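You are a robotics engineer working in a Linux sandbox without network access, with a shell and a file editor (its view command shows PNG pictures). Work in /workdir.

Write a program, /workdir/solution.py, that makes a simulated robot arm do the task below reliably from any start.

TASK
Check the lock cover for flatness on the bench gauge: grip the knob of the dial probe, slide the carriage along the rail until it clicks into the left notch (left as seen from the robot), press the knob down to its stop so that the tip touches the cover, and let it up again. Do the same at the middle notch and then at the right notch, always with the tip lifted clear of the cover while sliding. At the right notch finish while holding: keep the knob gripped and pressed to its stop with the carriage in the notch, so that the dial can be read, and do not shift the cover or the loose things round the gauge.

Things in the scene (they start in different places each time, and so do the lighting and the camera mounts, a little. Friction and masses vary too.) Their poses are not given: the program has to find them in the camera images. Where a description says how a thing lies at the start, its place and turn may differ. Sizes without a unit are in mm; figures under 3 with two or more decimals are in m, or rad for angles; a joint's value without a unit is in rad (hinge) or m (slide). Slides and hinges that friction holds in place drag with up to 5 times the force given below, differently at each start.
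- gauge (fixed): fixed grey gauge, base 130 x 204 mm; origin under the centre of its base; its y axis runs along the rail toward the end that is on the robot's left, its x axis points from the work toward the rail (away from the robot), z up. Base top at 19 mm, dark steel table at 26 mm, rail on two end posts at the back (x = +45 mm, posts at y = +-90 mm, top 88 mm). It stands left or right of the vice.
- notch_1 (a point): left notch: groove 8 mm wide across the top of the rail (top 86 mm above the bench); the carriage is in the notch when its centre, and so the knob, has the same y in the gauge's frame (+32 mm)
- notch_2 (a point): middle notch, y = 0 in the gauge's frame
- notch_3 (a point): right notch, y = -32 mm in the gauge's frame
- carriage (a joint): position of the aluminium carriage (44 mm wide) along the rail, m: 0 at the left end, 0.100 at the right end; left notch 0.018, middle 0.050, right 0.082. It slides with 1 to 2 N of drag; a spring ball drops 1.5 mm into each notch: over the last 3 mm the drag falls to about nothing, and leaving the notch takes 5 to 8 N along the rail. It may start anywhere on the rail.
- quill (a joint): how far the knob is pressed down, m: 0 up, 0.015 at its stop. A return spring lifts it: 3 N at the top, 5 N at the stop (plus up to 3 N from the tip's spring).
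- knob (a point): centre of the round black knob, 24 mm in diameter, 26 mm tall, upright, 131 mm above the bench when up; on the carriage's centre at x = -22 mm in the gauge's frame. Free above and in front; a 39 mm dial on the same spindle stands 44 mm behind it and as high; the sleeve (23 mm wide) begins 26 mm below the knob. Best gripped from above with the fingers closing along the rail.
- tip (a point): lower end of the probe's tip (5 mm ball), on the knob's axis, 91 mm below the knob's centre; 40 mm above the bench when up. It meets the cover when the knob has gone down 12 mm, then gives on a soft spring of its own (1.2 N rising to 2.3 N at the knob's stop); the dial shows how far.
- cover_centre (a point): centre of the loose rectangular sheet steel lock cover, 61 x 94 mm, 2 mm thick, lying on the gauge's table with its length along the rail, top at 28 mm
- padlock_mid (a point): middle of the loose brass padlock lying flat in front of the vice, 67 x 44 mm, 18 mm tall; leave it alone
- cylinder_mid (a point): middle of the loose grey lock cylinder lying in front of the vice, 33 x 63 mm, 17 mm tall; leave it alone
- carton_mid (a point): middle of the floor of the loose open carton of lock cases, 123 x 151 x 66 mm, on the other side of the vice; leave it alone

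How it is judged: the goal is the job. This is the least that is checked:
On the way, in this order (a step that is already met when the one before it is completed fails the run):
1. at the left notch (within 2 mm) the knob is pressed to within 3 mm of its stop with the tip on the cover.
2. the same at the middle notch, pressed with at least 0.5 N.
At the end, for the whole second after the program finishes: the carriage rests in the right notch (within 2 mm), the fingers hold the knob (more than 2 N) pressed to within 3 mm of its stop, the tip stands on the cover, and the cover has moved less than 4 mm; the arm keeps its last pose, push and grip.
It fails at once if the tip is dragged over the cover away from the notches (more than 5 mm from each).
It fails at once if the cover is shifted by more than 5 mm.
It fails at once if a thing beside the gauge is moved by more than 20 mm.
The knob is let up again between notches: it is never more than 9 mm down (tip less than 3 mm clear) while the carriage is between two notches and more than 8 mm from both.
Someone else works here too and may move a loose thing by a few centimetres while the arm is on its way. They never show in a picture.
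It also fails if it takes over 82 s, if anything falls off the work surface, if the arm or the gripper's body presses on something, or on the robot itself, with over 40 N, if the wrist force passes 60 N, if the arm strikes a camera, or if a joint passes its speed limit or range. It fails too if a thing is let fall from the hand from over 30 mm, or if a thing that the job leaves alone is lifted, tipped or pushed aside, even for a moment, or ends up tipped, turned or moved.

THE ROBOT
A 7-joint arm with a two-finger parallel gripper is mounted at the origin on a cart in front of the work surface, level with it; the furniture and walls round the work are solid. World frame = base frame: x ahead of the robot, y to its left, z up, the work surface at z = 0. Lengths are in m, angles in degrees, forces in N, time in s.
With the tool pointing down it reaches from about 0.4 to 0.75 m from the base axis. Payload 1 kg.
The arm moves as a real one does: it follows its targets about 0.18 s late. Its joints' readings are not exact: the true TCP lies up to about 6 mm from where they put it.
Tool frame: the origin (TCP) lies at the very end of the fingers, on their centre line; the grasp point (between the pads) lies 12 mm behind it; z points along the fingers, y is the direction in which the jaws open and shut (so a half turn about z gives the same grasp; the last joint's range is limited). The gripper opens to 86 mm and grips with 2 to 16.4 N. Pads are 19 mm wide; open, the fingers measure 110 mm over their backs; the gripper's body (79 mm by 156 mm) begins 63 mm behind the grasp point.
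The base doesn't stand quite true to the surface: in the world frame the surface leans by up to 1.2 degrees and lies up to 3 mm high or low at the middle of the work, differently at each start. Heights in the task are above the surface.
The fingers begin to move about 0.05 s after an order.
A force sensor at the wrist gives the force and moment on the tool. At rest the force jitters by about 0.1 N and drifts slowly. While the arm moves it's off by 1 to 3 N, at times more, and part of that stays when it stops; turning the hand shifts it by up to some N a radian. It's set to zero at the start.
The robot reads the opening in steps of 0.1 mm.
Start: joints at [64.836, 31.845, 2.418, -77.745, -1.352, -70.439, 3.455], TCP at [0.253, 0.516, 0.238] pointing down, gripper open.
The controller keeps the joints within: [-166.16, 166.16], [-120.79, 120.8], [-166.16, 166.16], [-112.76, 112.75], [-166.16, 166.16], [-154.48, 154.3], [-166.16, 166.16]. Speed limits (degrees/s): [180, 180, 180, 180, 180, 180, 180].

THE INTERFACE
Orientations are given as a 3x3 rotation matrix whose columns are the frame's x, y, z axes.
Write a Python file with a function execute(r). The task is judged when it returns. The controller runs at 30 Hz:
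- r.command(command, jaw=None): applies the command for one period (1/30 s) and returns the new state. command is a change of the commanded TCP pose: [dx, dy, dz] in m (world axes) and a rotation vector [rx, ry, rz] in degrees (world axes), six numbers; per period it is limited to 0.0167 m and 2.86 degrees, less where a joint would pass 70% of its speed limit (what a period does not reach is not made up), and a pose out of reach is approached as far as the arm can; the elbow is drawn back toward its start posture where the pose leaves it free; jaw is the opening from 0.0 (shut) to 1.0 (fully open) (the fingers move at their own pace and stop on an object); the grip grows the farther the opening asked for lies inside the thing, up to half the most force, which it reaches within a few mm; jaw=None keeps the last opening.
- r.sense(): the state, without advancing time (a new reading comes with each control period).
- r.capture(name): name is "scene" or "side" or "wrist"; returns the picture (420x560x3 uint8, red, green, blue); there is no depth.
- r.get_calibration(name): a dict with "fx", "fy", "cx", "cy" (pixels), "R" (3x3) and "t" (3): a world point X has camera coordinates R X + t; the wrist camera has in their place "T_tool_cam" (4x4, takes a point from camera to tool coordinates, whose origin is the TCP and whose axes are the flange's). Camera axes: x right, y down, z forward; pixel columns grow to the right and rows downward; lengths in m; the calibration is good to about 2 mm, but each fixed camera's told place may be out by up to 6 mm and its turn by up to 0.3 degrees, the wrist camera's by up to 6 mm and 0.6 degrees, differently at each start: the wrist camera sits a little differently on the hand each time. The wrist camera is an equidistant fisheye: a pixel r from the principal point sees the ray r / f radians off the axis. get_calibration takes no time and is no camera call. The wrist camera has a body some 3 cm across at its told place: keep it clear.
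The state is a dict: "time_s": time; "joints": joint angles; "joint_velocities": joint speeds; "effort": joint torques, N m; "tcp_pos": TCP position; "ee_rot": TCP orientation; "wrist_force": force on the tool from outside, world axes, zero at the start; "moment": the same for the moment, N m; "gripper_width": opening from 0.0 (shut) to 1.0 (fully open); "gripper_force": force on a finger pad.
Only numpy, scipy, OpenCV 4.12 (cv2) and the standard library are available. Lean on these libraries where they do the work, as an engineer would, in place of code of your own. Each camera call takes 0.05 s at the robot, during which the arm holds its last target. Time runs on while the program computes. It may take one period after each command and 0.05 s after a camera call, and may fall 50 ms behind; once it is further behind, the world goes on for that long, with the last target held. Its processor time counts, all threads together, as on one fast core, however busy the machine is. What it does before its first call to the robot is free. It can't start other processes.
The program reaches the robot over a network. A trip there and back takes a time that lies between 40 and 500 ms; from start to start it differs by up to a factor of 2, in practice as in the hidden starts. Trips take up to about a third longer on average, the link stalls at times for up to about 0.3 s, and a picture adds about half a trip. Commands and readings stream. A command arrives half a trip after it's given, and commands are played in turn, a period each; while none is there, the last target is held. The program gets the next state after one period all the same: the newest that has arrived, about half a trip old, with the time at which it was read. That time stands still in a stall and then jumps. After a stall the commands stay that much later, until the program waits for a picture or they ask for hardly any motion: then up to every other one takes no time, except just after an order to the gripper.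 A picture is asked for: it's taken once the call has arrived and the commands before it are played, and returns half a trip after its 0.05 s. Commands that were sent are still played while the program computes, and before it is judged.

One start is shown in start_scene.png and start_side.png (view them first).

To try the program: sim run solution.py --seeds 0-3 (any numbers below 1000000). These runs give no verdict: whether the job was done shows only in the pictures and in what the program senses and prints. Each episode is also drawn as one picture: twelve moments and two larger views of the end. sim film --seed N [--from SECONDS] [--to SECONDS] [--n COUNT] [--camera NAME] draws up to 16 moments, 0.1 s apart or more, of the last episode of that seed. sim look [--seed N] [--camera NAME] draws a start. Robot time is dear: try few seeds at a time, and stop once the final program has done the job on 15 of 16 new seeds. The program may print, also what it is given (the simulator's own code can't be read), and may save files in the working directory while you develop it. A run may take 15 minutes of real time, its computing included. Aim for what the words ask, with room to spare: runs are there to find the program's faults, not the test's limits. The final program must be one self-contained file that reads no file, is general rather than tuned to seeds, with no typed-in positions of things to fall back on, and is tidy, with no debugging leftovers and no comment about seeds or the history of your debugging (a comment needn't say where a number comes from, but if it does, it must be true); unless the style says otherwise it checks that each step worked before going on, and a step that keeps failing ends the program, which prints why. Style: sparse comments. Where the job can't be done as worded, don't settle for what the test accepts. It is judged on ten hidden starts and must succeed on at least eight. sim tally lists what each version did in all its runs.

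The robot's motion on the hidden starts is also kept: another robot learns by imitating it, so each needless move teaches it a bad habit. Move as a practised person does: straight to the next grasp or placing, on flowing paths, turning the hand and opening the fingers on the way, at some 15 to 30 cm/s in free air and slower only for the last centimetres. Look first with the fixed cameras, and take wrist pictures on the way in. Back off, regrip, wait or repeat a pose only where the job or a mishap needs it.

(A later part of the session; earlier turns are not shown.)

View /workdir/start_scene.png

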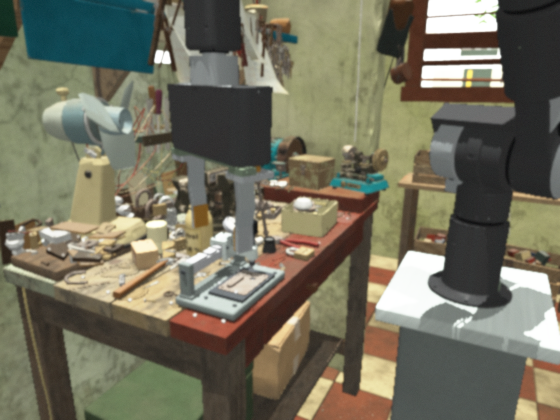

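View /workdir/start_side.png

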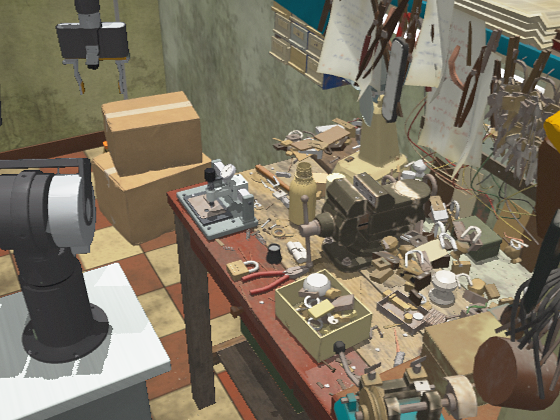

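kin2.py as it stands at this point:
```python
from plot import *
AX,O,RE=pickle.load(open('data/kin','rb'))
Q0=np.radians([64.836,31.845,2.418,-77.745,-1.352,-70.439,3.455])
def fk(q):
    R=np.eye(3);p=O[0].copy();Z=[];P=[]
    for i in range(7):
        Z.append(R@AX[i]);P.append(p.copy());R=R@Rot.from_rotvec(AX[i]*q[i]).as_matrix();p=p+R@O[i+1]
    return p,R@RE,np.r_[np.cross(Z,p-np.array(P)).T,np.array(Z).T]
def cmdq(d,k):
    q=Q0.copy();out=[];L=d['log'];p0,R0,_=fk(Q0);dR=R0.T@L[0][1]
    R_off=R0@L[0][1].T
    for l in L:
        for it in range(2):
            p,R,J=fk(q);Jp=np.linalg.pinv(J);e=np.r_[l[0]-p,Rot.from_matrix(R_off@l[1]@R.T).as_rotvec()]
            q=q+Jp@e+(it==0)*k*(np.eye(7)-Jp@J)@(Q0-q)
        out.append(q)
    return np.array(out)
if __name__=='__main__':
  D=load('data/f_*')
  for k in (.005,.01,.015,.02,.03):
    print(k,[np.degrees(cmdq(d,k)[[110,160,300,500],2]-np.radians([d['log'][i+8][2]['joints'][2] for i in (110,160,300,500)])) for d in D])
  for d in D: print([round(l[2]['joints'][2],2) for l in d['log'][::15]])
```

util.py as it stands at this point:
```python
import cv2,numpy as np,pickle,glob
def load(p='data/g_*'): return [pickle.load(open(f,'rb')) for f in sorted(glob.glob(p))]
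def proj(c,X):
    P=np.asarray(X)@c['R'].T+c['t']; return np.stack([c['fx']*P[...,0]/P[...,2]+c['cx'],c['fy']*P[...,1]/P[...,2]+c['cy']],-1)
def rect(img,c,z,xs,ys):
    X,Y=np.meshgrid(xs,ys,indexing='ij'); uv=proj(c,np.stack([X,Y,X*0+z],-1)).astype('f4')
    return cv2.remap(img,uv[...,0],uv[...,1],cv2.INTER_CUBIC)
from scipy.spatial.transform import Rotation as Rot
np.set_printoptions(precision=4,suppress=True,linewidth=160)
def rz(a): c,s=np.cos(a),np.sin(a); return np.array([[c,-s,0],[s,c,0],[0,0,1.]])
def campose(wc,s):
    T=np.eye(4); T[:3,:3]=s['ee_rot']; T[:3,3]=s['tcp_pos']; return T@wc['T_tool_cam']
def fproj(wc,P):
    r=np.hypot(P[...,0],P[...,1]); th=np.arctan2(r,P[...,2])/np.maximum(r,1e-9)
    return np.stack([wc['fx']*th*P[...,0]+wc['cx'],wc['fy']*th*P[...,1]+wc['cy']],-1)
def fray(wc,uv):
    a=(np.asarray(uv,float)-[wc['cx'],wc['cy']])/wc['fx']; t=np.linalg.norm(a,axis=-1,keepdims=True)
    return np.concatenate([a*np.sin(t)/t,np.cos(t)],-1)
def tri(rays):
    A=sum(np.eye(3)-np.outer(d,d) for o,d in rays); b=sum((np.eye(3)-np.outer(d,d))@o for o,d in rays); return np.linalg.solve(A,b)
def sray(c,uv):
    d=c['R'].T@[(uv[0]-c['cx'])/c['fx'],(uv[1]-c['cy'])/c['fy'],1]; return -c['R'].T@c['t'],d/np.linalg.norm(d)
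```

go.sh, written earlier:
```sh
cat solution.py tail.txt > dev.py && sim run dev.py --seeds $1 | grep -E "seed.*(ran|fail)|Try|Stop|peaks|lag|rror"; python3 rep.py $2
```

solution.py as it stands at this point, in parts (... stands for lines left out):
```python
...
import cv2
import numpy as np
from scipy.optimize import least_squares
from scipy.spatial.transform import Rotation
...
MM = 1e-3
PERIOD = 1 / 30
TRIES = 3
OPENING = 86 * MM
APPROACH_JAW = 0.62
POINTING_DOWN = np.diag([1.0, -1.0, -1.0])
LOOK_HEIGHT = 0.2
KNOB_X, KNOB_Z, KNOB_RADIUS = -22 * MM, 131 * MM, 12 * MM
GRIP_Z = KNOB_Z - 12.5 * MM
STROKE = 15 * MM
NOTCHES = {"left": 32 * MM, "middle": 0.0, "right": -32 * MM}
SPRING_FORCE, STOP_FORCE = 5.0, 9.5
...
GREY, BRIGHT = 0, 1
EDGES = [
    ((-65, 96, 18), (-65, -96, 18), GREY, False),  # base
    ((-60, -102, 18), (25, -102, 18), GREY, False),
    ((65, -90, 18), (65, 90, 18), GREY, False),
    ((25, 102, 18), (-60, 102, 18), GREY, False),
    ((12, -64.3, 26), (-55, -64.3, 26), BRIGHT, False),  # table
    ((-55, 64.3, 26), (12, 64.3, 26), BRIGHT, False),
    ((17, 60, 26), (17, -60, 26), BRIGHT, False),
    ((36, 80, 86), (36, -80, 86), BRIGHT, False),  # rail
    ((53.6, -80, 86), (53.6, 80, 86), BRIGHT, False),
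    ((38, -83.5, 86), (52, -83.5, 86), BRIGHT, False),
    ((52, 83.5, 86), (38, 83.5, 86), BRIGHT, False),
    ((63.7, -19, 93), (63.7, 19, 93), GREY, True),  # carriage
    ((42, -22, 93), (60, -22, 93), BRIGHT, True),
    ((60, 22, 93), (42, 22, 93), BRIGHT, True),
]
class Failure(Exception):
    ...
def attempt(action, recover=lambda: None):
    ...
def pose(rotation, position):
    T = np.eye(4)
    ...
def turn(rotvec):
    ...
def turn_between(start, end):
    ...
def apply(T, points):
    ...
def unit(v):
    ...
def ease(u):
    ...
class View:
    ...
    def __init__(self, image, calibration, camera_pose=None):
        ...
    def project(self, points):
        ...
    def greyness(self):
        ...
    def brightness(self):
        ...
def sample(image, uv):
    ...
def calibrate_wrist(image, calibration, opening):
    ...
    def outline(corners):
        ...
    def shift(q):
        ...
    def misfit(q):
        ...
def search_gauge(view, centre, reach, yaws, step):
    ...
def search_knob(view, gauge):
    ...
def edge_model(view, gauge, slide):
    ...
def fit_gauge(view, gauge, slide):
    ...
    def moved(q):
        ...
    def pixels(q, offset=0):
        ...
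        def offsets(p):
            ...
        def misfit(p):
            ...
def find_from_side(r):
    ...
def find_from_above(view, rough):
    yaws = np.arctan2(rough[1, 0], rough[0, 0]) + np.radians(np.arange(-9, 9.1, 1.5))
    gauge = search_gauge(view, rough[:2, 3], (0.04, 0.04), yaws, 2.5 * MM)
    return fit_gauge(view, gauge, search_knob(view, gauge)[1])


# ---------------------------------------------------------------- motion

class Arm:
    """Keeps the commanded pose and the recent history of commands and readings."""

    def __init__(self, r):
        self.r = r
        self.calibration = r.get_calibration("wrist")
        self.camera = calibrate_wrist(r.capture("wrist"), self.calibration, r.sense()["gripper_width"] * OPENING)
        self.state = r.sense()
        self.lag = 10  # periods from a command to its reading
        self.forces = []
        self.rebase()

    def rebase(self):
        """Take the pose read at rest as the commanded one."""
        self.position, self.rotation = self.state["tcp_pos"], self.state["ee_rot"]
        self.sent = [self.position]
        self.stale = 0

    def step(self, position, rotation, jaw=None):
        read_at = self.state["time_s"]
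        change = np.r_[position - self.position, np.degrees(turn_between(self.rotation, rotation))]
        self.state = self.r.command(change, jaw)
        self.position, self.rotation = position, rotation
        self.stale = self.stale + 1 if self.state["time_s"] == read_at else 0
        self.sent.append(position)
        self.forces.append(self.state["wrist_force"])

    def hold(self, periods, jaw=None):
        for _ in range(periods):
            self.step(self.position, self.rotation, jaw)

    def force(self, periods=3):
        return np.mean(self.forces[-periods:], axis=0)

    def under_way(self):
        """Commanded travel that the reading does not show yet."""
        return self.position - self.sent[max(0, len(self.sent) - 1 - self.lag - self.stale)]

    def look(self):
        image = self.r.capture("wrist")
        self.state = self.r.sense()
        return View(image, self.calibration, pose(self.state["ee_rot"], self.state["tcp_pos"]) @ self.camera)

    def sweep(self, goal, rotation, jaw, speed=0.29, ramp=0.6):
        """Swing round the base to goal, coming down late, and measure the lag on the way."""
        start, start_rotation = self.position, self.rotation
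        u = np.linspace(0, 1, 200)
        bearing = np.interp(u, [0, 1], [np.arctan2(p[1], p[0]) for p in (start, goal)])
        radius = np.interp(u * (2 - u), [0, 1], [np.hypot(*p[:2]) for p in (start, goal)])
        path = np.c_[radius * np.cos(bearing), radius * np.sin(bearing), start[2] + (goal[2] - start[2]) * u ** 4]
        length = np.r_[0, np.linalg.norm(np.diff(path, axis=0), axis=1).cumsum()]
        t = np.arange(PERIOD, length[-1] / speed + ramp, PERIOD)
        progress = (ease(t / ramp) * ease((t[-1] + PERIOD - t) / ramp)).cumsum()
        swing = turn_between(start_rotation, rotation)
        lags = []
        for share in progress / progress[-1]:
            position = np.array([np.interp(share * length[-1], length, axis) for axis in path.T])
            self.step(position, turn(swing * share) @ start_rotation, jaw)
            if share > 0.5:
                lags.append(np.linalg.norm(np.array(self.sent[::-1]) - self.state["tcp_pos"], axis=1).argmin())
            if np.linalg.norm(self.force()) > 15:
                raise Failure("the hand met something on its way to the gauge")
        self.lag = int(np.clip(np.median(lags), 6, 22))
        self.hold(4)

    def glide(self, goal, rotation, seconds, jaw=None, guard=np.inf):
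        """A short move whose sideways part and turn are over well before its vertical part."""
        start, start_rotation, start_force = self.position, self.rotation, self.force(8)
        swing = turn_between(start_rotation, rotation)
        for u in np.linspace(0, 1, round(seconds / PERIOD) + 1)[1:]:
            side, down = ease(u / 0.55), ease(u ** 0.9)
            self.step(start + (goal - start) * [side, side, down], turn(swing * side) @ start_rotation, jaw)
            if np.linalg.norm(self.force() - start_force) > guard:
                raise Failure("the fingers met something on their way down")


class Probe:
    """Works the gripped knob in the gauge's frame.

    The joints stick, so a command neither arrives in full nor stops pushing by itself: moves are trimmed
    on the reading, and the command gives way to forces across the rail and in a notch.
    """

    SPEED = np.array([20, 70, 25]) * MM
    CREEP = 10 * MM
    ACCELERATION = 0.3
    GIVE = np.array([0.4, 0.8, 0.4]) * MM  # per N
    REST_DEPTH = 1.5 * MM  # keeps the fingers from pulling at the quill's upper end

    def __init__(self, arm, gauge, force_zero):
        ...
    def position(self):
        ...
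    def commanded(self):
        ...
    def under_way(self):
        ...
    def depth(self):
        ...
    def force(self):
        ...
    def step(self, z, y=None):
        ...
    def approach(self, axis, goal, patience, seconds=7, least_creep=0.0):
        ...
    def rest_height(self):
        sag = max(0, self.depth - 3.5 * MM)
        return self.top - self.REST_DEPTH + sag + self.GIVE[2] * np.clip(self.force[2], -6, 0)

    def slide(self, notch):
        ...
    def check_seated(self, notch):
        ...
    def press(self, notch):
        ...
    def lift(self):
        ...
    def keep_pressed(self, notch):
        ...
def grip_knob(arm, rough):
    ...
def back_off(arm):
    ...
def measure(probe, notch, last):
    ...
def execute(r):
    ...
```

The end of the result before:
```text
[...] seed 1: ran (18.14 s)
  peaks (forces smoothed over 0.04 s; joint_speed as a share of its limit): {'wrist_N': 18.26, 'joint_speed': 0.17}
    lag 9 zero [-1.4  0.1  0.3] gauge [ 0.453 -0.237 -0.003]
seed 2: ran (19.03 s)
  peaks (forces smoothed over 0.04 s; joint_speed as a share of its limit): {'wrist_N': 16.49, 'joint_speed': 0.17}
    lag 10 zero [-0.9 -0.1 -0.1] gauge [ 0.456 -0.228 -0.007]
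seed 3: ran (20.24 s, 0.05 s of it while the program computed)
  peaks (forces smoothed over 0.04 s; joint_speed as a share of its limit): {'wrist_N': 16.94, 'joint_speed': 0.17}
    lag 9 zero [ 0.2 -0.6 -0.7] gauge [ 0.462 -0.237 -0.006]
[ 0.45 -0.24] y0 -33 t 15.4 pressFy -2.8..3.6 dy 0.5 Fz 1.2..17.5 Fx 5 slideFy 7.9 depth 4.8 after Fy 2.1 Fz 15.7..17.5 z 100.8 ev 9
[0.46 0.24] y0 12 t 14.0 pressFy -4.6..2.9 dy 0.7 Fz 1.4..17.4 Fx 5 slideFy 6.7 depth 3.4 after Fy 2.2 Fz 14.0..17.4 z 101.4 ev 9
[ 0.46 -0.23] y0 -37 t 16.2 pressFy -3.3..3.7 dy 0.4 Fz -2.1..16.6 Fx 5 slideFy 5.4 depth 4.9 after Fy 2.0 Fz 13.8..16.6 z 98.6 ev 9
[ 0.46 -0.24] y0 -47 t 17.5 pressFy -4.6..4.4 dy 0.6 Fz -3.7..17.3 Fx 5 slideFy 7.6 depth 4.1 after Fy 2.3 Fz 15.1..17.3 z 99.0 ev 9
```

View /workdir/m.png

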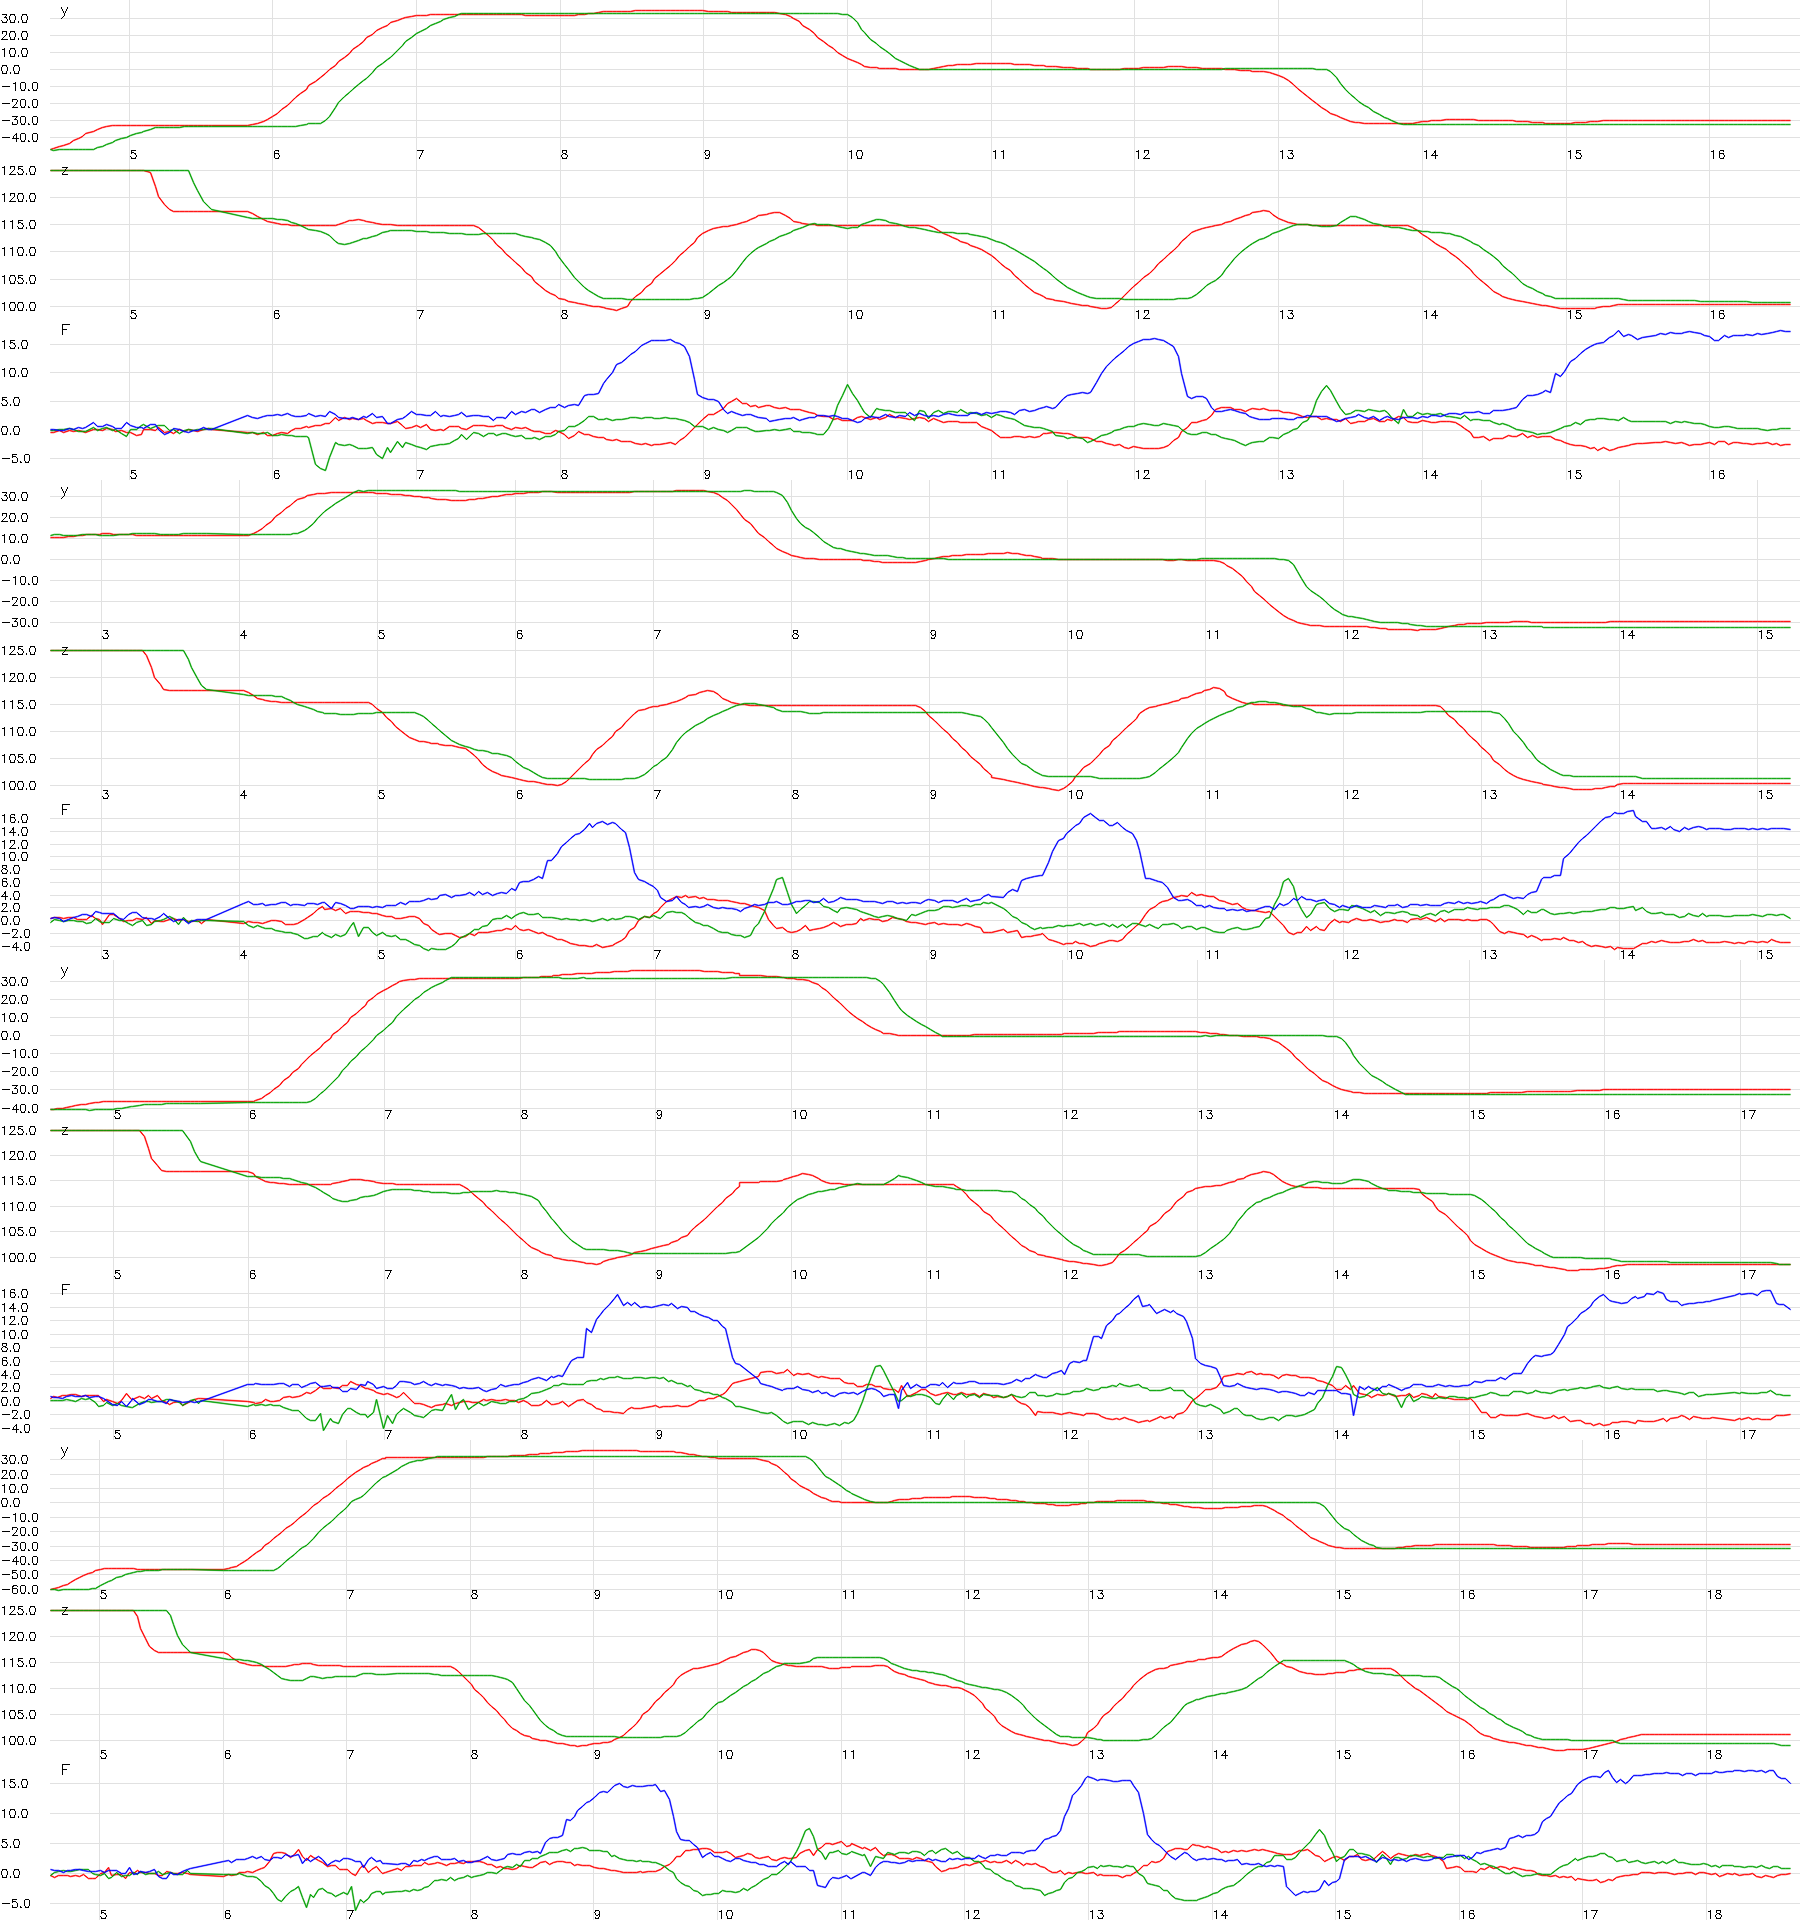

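```bash
cd /workdir; sed -i 's/REST_DEPTH = 1.5/REST_DEPTH = 0.8/; s/self.depth - 3.5 \* MM)/self.depth - 2.5 * MM)/; s/\[20, 70, 25\]/[20, 70, 22]/; s/\[2.2, 3.7\]/[2.0, 3.5]/' solution.py; sh go.sh 4-11 8
```

View /workdir/m.png

View /workdir/m2.png

```text
seed 4: ran (18.71 s, 0.05 s of it while the program computed)
  peaks (forces smoothed over 0.04 s; joint_speed as a share of its limit): {'wrist_N': 18.15, 'joint_speed': 0.18}
    lag 10 zero [0.4 1.4 0.6] gauge [ 0.462 -0.221 -0.   ]
seed 5: ran (17.12 s, 0.05 s of it while the program computed)
  peaks (forces smoothed over 0.04 s; joint_speed as a share of its limit): {'wrist_N': 16.72, 'joint_speed': 0.18}
    lag 10 zero [ 1.1 -0.1  0. ] gauge [ 0.438 -0.231 -0.008]
seed 6: ran (17.15 s)
  peaks (forces smoothed over 0.04 s; joint_speed as a share of its limit): {'wrist_N': 16.64, 'joint_speed': 0.13}
    lag 15 zero [ 0.4 -0.7 -0.5] gauge [ 0.44   0.169 -0.   ]
seed 7: ran (23.65 s)
  peaks (forces smoothed over 0.04 s; joint_speed as a share of its limit): {'wrist_N': 18.37, 'joint_speed': 0.17}
    lag 14 zero [-0.4 -0.9  0. ] gauge [ 0.458 -0.255 -0.006]
seed 8: ran (17.92 s)
  peaks (forces smoothed over 0.04 s; joint_speed as a share of its limit): {'wrist_N': 17.03, 'joint_speed': 0.12}
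    lag 9 zero [0.1 1.5 0.4] gauge [ 0.462  0.249 -0.005]
seed 9: ran (21.06 s, 0.05 s of it while the program computed)
  peaks (forces smoothed over 0.04 s; joint_speed as a share of its limit): {'wrist_N': 19.95, 'joint_speed': 0.17}
    lag 11 zero [-0.4 -0.7  0.1] gauge [ 0.472 -0.205 -0.003]
seed 10: ran (19.7 s)
  peaks (forces smoothed over 0.04 s; joint_speed as a share of its limit): {'wrist_N': 20.03, 'joint_speed': 0.13}
    lag 12 zero [1.  0.3 1.1] gauge [0.456 0.191 0.   ]
seed 11: ran (16.82 s)
  peaks (forces smoothed over 0.04 s; joint_speed as a share of its limit): {'wrist_N': 18.65, 'joint_speed': 0.14}
    lag 8 zero [-0.6  0.8  0.4] gauge [ 0.453  0.184 -0.007]
[ 0.46 -0.22] y0 14 t 15.9 pressFy -4.0..3.5 dy 0.5 Fz -7.3..17.6 Fx 3 slideFy 6.7 depth 3.4 after Fy 1.9 Fz 14.9..17.6 z 102.0 ev 9
[0.44 0.17] y0 39 t 14.3 pressFy -3.1..2.8 dy 0.5 Fz 1.9..17.4 Fx 5 slideFy 7.8 depth 2.9 after Fy 0.4 Fz 15.4..17.2 z 101.6 ev 9
[ 0.44 -0.23] y0 24 t 14.2 pressFy -3.3..2.9 dy 0.4 Fz -6.2..16.6 Fx 3 slideFy 6.7 depth 2.0 after Fy 1.8 Fz 12.9..16.6 z 99.5 ev 9
[ 0.46 -0.25] y0 -47 t 20.8 pressFy -6.4..5.7 dy 0.6 Fz -5.6..18.7 Fx 6 slideFy 7.7 depth 2.5 after Fy 2.1 Fz 16.0..18.7 z 99.3 ev 9
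[0.46 0.19] y0 -35 t 16.9 pressFy -5.7..5.0 dy 0.8 Fz -8.1..19.5 Fx 5 slideFy 8.5 depth 5.3 after Fy 1.3 Fz 16.8..17.7 z 99.8 ev 9
[0.46 0.25] y0 36 t 15.1 pressFy -1.8..3.3 dy 0.6 Fz -1.8..16.2 Fx 5 slideFy 7.6 depth 2.4 after Fy 0.8 Fz 14.3..15.9 z 103.5 ev 9
[ 0.47 -0.2 ] y0 -28 t 18.2 pressFy -5.2..5.1 dy 0.6 Fz -5.3..19.8 Fx 5 slideFy 6.1 depth 3.5 after Fy 5.2 Fz 2.6..14.0 z 105.9 ev 9
[0.45 0.18] y0 -40 t 14.1 pressFy -4.3..2.5 dy 0.8 Fz 1.2..18.2 Fx 4 slideFy 6.6 depth 2.8 after Fy 1.4 Fz 17.2..18.2 z 101.6 ev 9
```

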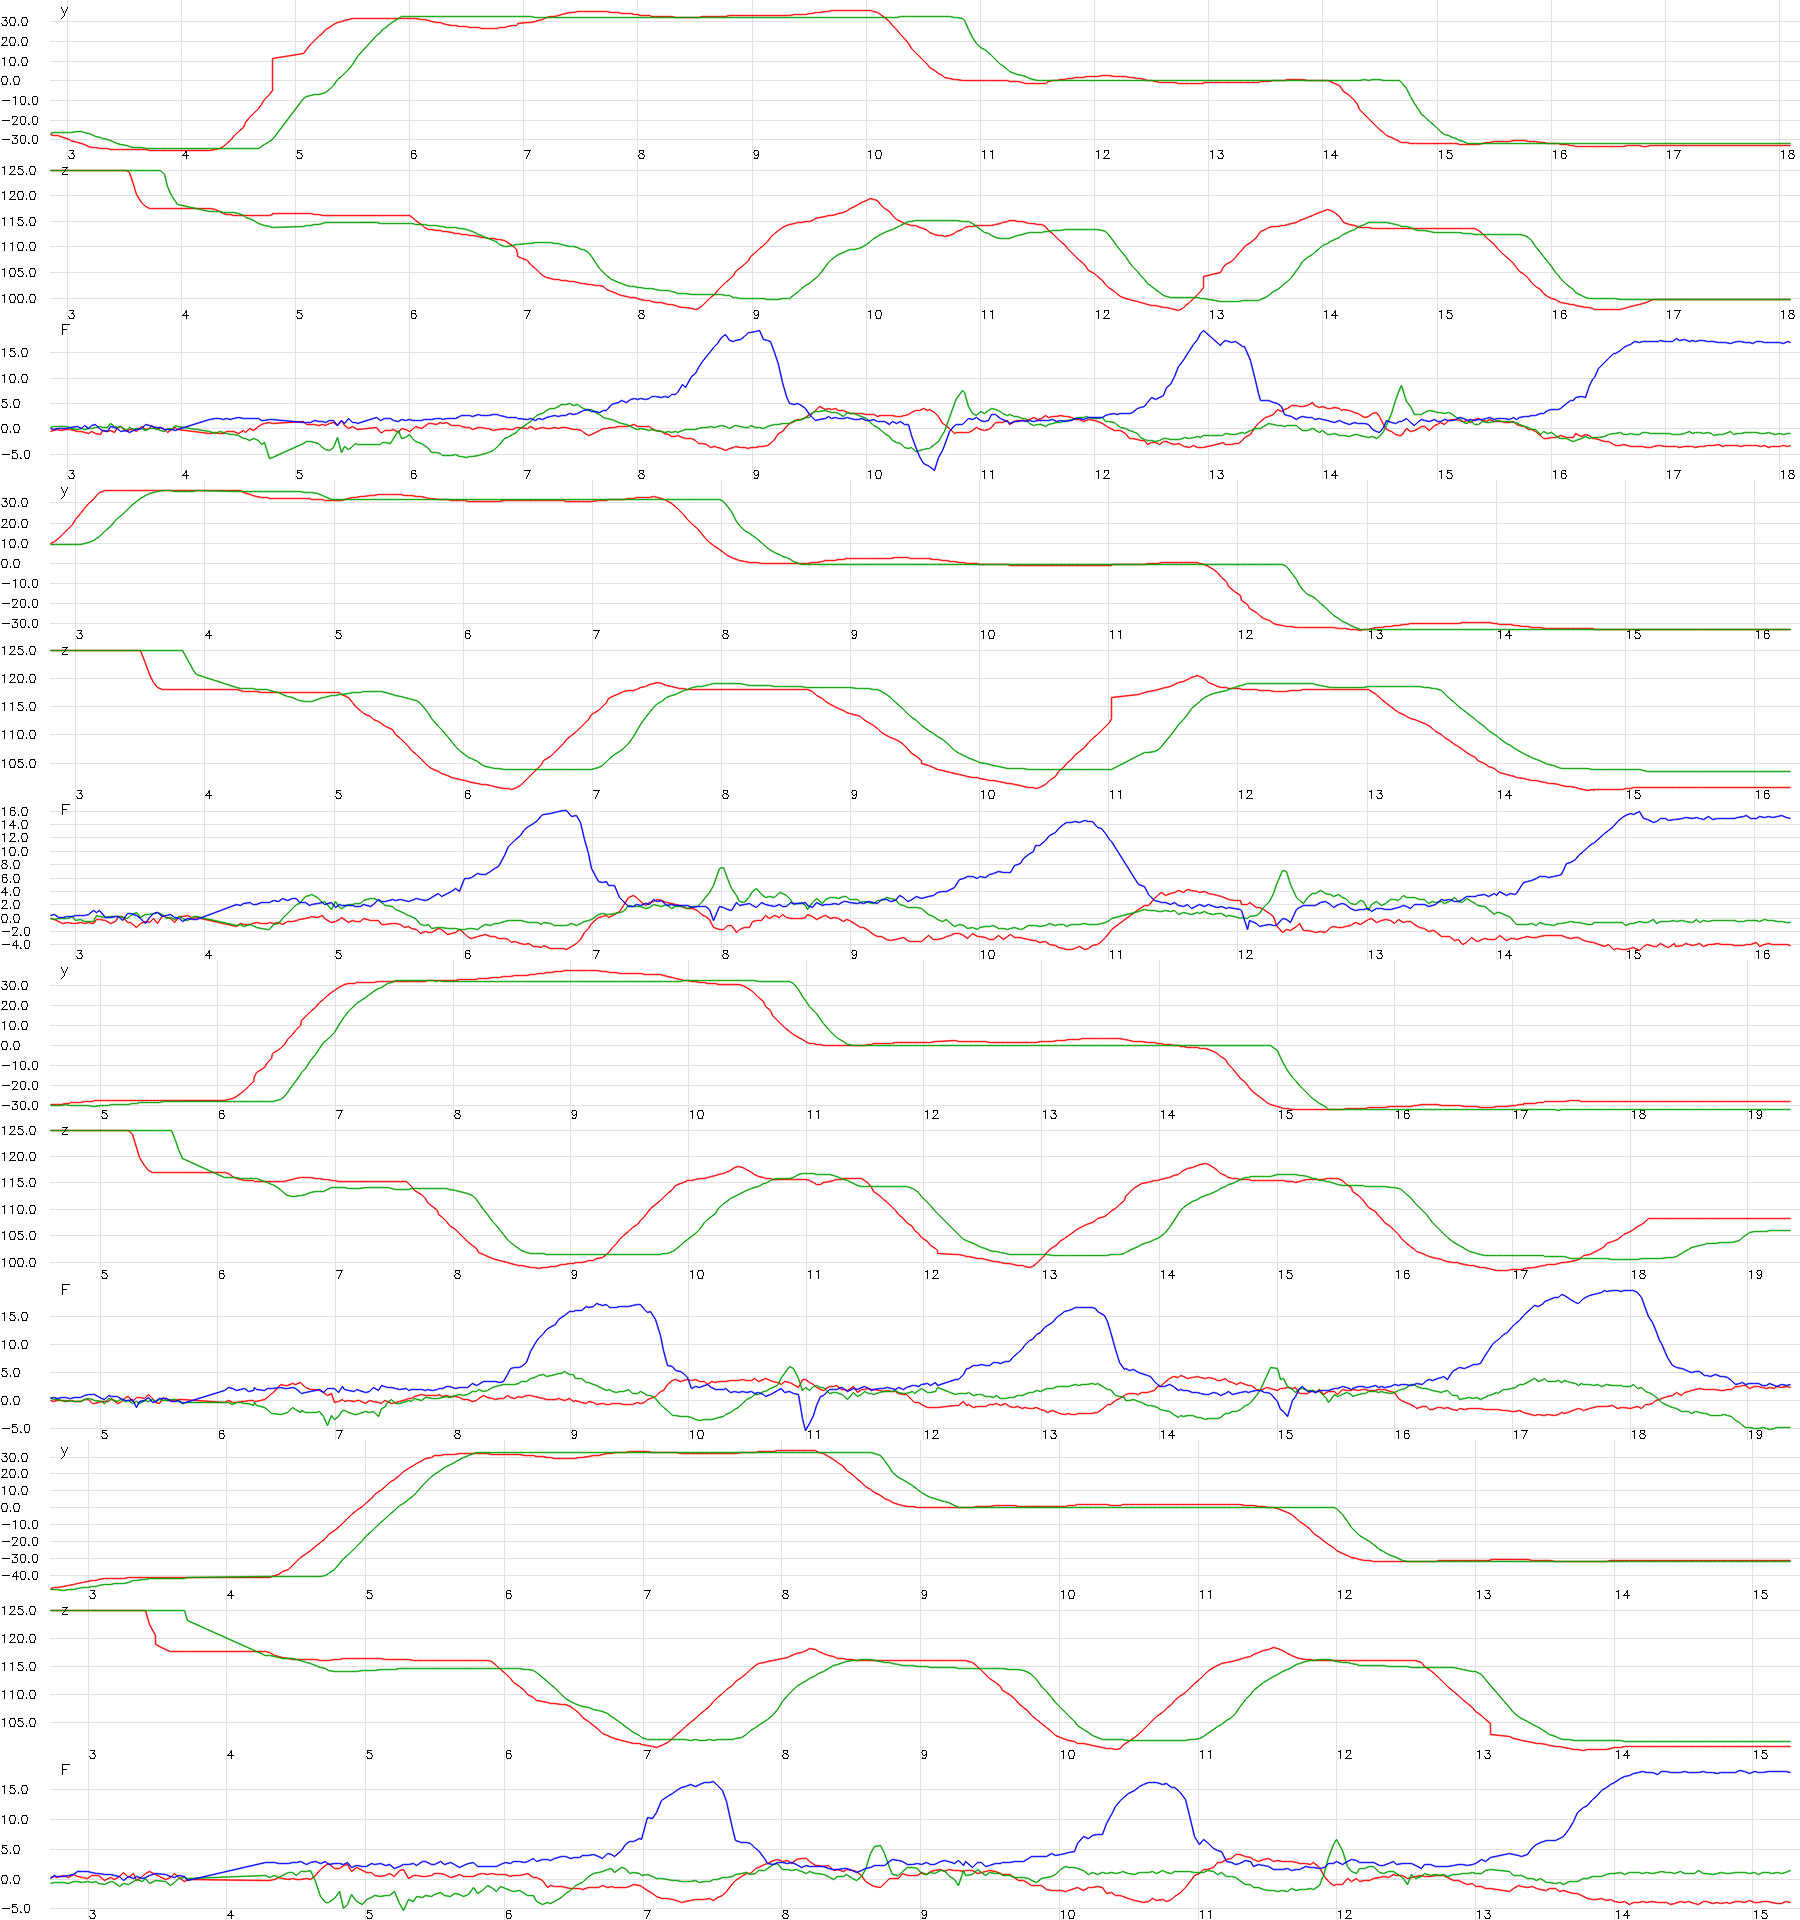

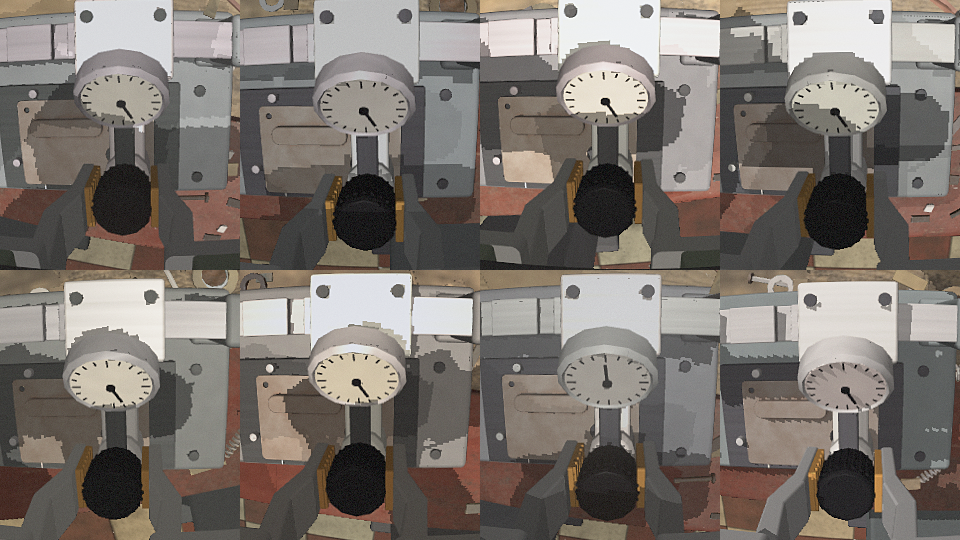

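```bash
cd /workdir; cat > jp2.py <<'E'
from kin2 import *
import sys
def jplot(d):
    L=[l for l in d['log'] if l[3] not in('sweep','glide')];t=np.array([l[2]['time_s'] for l in L]);G=d['G']
    T=np.array([l[2]['effort'] for l in L]);F=np.array([l[2]['wrist_force'] for l in L])-d['F0']
    c=(np.array([l[0] for l in L])-G[:3,3])@G[:3,:3]*1000; p=(np.array([l[2]['tcp_pos'] for l in L])-G[:3,3])@G[:3,:3]*1000
    print(np.degrees(np.arctan2(G[1,0],G[0,0])-np.arctan2(G[1,3],G[0,3])))
    return plot(t,[('F',np.clip(F@G[:3,:3],-8,10)),('cmd-read',np.clip(c-p,-7,7)),('effort j1 j3 j5',T[:,[0,2,4]])],h=200)
if __name__=='__main__':
  D=load('data/h_*')
  cv2.imwrite('m.png',np.vstack([jplot(D[int(i)]) for i in sys.argv[1:]]))
E
python3 jp2.py -5 -4 -2
```

View /workdir/m.png

```text
28.500995553566767
-34.287559741622744
30.690334033688934
```

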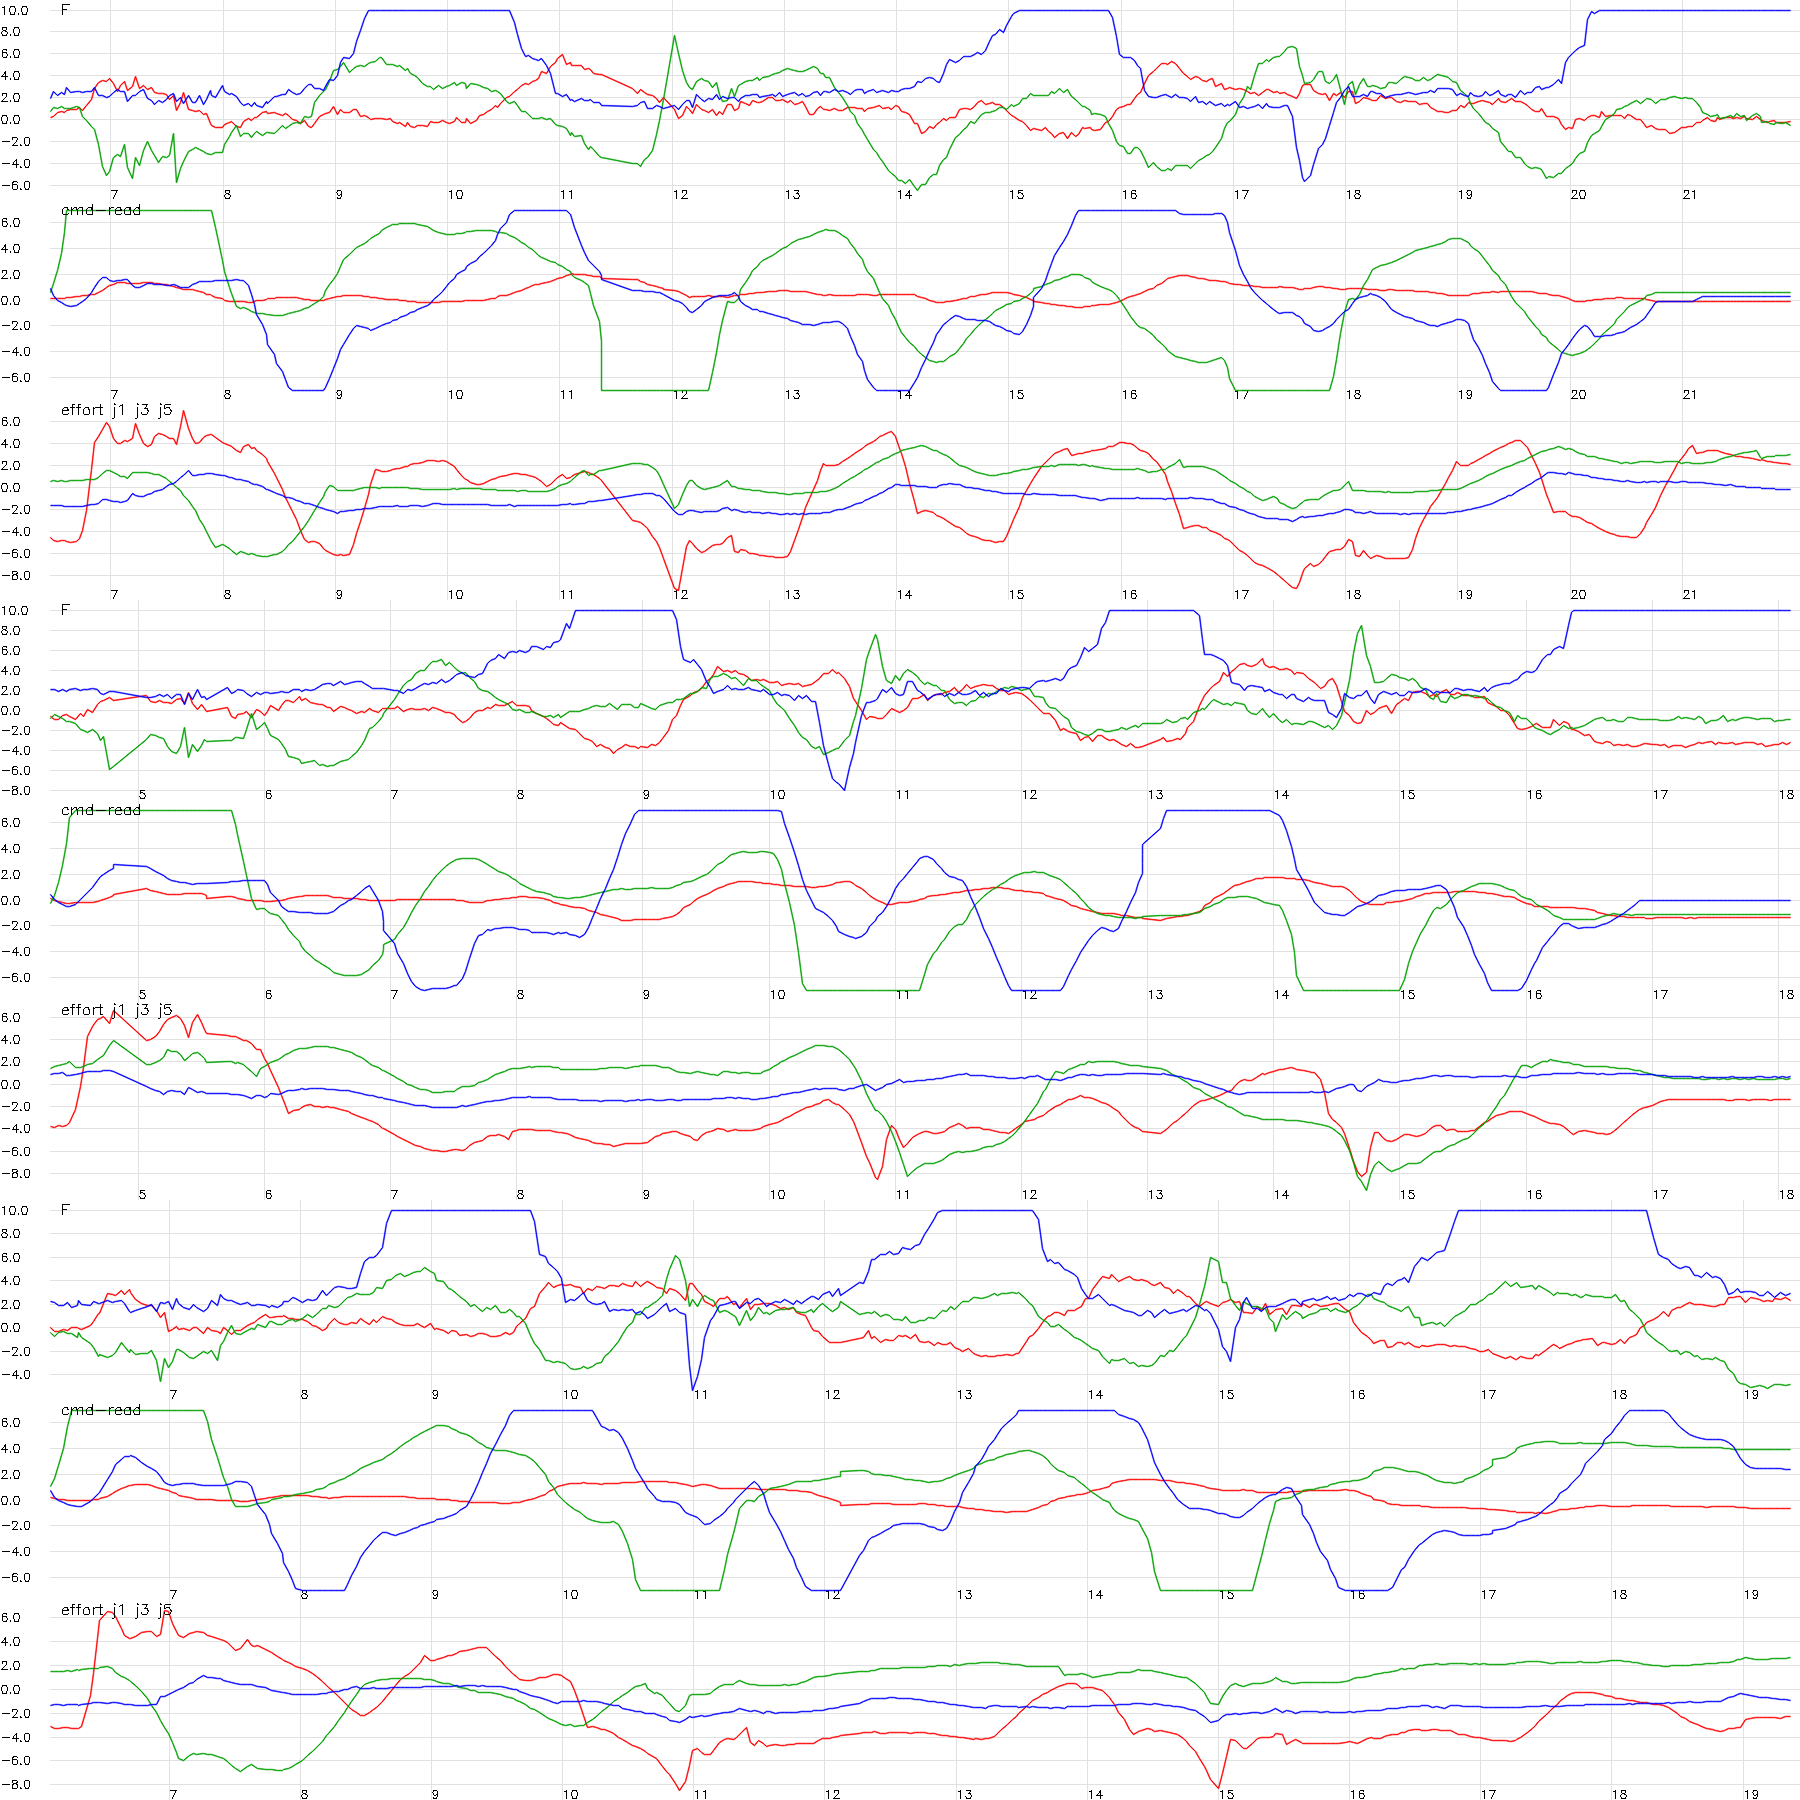

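```bash
cd /workdir; cat > reg.py <<'E'
from util import *
from scipy.ndimage import gaussian_filter1d as gf
D=load('data/h_*'); D=D[:6]+D[9:]
rows=[];Y=[];TH=[]
for d in D:
    L=d['log'];G=d['G'];tag=np.array([l[3] for l in L]);t=np.array([l[2]['time_s'] for l in L])
    c=(np.array([l[0] for l in L])-G[:3,3])@G[:3,:3]*1000; p=(np.array([l[2]['tcp_pos'] for l in L])-G[:3,3])@G[:3,:3]*1000
    F=(np.array([l[2]['wrist_force'] for l in L])-d['F0'])@G[:3,:3]
    n=(tag=='sweep').sum(); lag=int(np.median([np.linalg.norm(c[:i+1]-p[i],axis=1)[::-1].argmin() for i in range(n//2,n)]))
    cl=gf(np.r_[np.tile(c[0],(lag,1)),c[:-lag]],2,axis=0); Fs=gf(F,2,axis=0); dF=np.gradient(Fs,axis=0)*30; vc=np.gradient(cl,axis=0)*30; vp=np.gradient(gf(p,2,axis=0),axis=0)*30
    th=np.arctan2(G[1,0],G[0,0])-np.arctan2(G[1,3],G[0,3]); off=cl-p
    m=np.isin(tag,['press','lift','keep_pressed','after'])&(np.abs(p[:,1,None]-[32,0,-32]).min(1)<1)&(abs(vp[:,1])<2)&(abs(vc[:,1])<20)
    fn=np.linalg.norm(Fs,axis=1); s=np.sin(th)
    X=np.c_[off[:,1]*(fn<4),off[:,1]*(fn>=4)*(fn<7),off[:,1]*(fn>=7),vc[:,1],Fs[:,1],vc[:,2],vc[:,2]*s,dF[:,2],dF[:,2]*s,vp[:,2],vp[:,2]*s,off[:,0],off[:,0]*s,off[:,2],off[:,2]*s,np.ones(len(t))]
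    rows.append(X[m]);Y.append(dF[m,1]);print(lag,round(np.degrees(th)),end='; ')
X=np.vstack(rows);Y=np.concatenate(Y)
names='off_lo off_mid off_hi vy Fy vz vz*s dFz dFz*s vpz vpz*s offx offx*s offz offz*s 1'.split()
for use in (range(16),[0,1,2,3,4,5,6,15],[0,1,2,3,4,7,8,15],[0,1,2,3,4,15]):
    use=list(use);w=np.linalg.lstsq(X[:,use],Y,rcond=None)[0];print('\n',Y.std(),(Y-X[:,use]@w).std(),{names[i]:float(round(v,2)) for i,v in zip(use,w)})
E
python3 reg.py
```

```text
9 -9; 9 13; 9 -9; 9 13; 9 32; 10 14; 9 13; 9 -9; 10 14; 9 32; 10 36; 15 -21; 10 21; 14 29; 12 -34; 9 -21; 11 31; 8 -20; 
 5.371620317068169 3.1524887581381367 {'off_lo': -2.64, 'off_mid': -1.41, 'off_hi': -0.21, 'vy': -0.5, 'Fy': 0.43, 'vz': -0.04, 'vz*s': -0.21, 'dFz': 0.07, 'dFz*s': 0.28, 'vpz': 0.01, 'vpz*s': 0.16, 'offx': -0.15, 'offx*s': 0.73, 'offz': 0.13, 'offz*s': 0.55, '1': -0.33}

 5.371620317068169 3.54844606174592 {'off_lo': -2.65, 'off_mid': -1.34, 'off_hi': -0.32, 'vy': -0.56, 'Fy': 0.41, 'vz': -0.06, 'vz*s': -0.24, '1': -0.01}

 5.371620317068169 3.2440593806766747 {'off_lo': -2.56, 'off_mid': -1.37, 'off_hi': -0.35, 'vy': -0.5, 'Fy': 0.34, 'dFz': 0.08, 'dFz*s': 0.33, '1': 0.03}

 5.371620317068169 3.8946786111835436 {'off_lo': -2.54, 'off_mid': -1.43, 'off_hi': -0.47, 'vy': -0.56, 'Fy': 0.66, '1': 0.11}
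```

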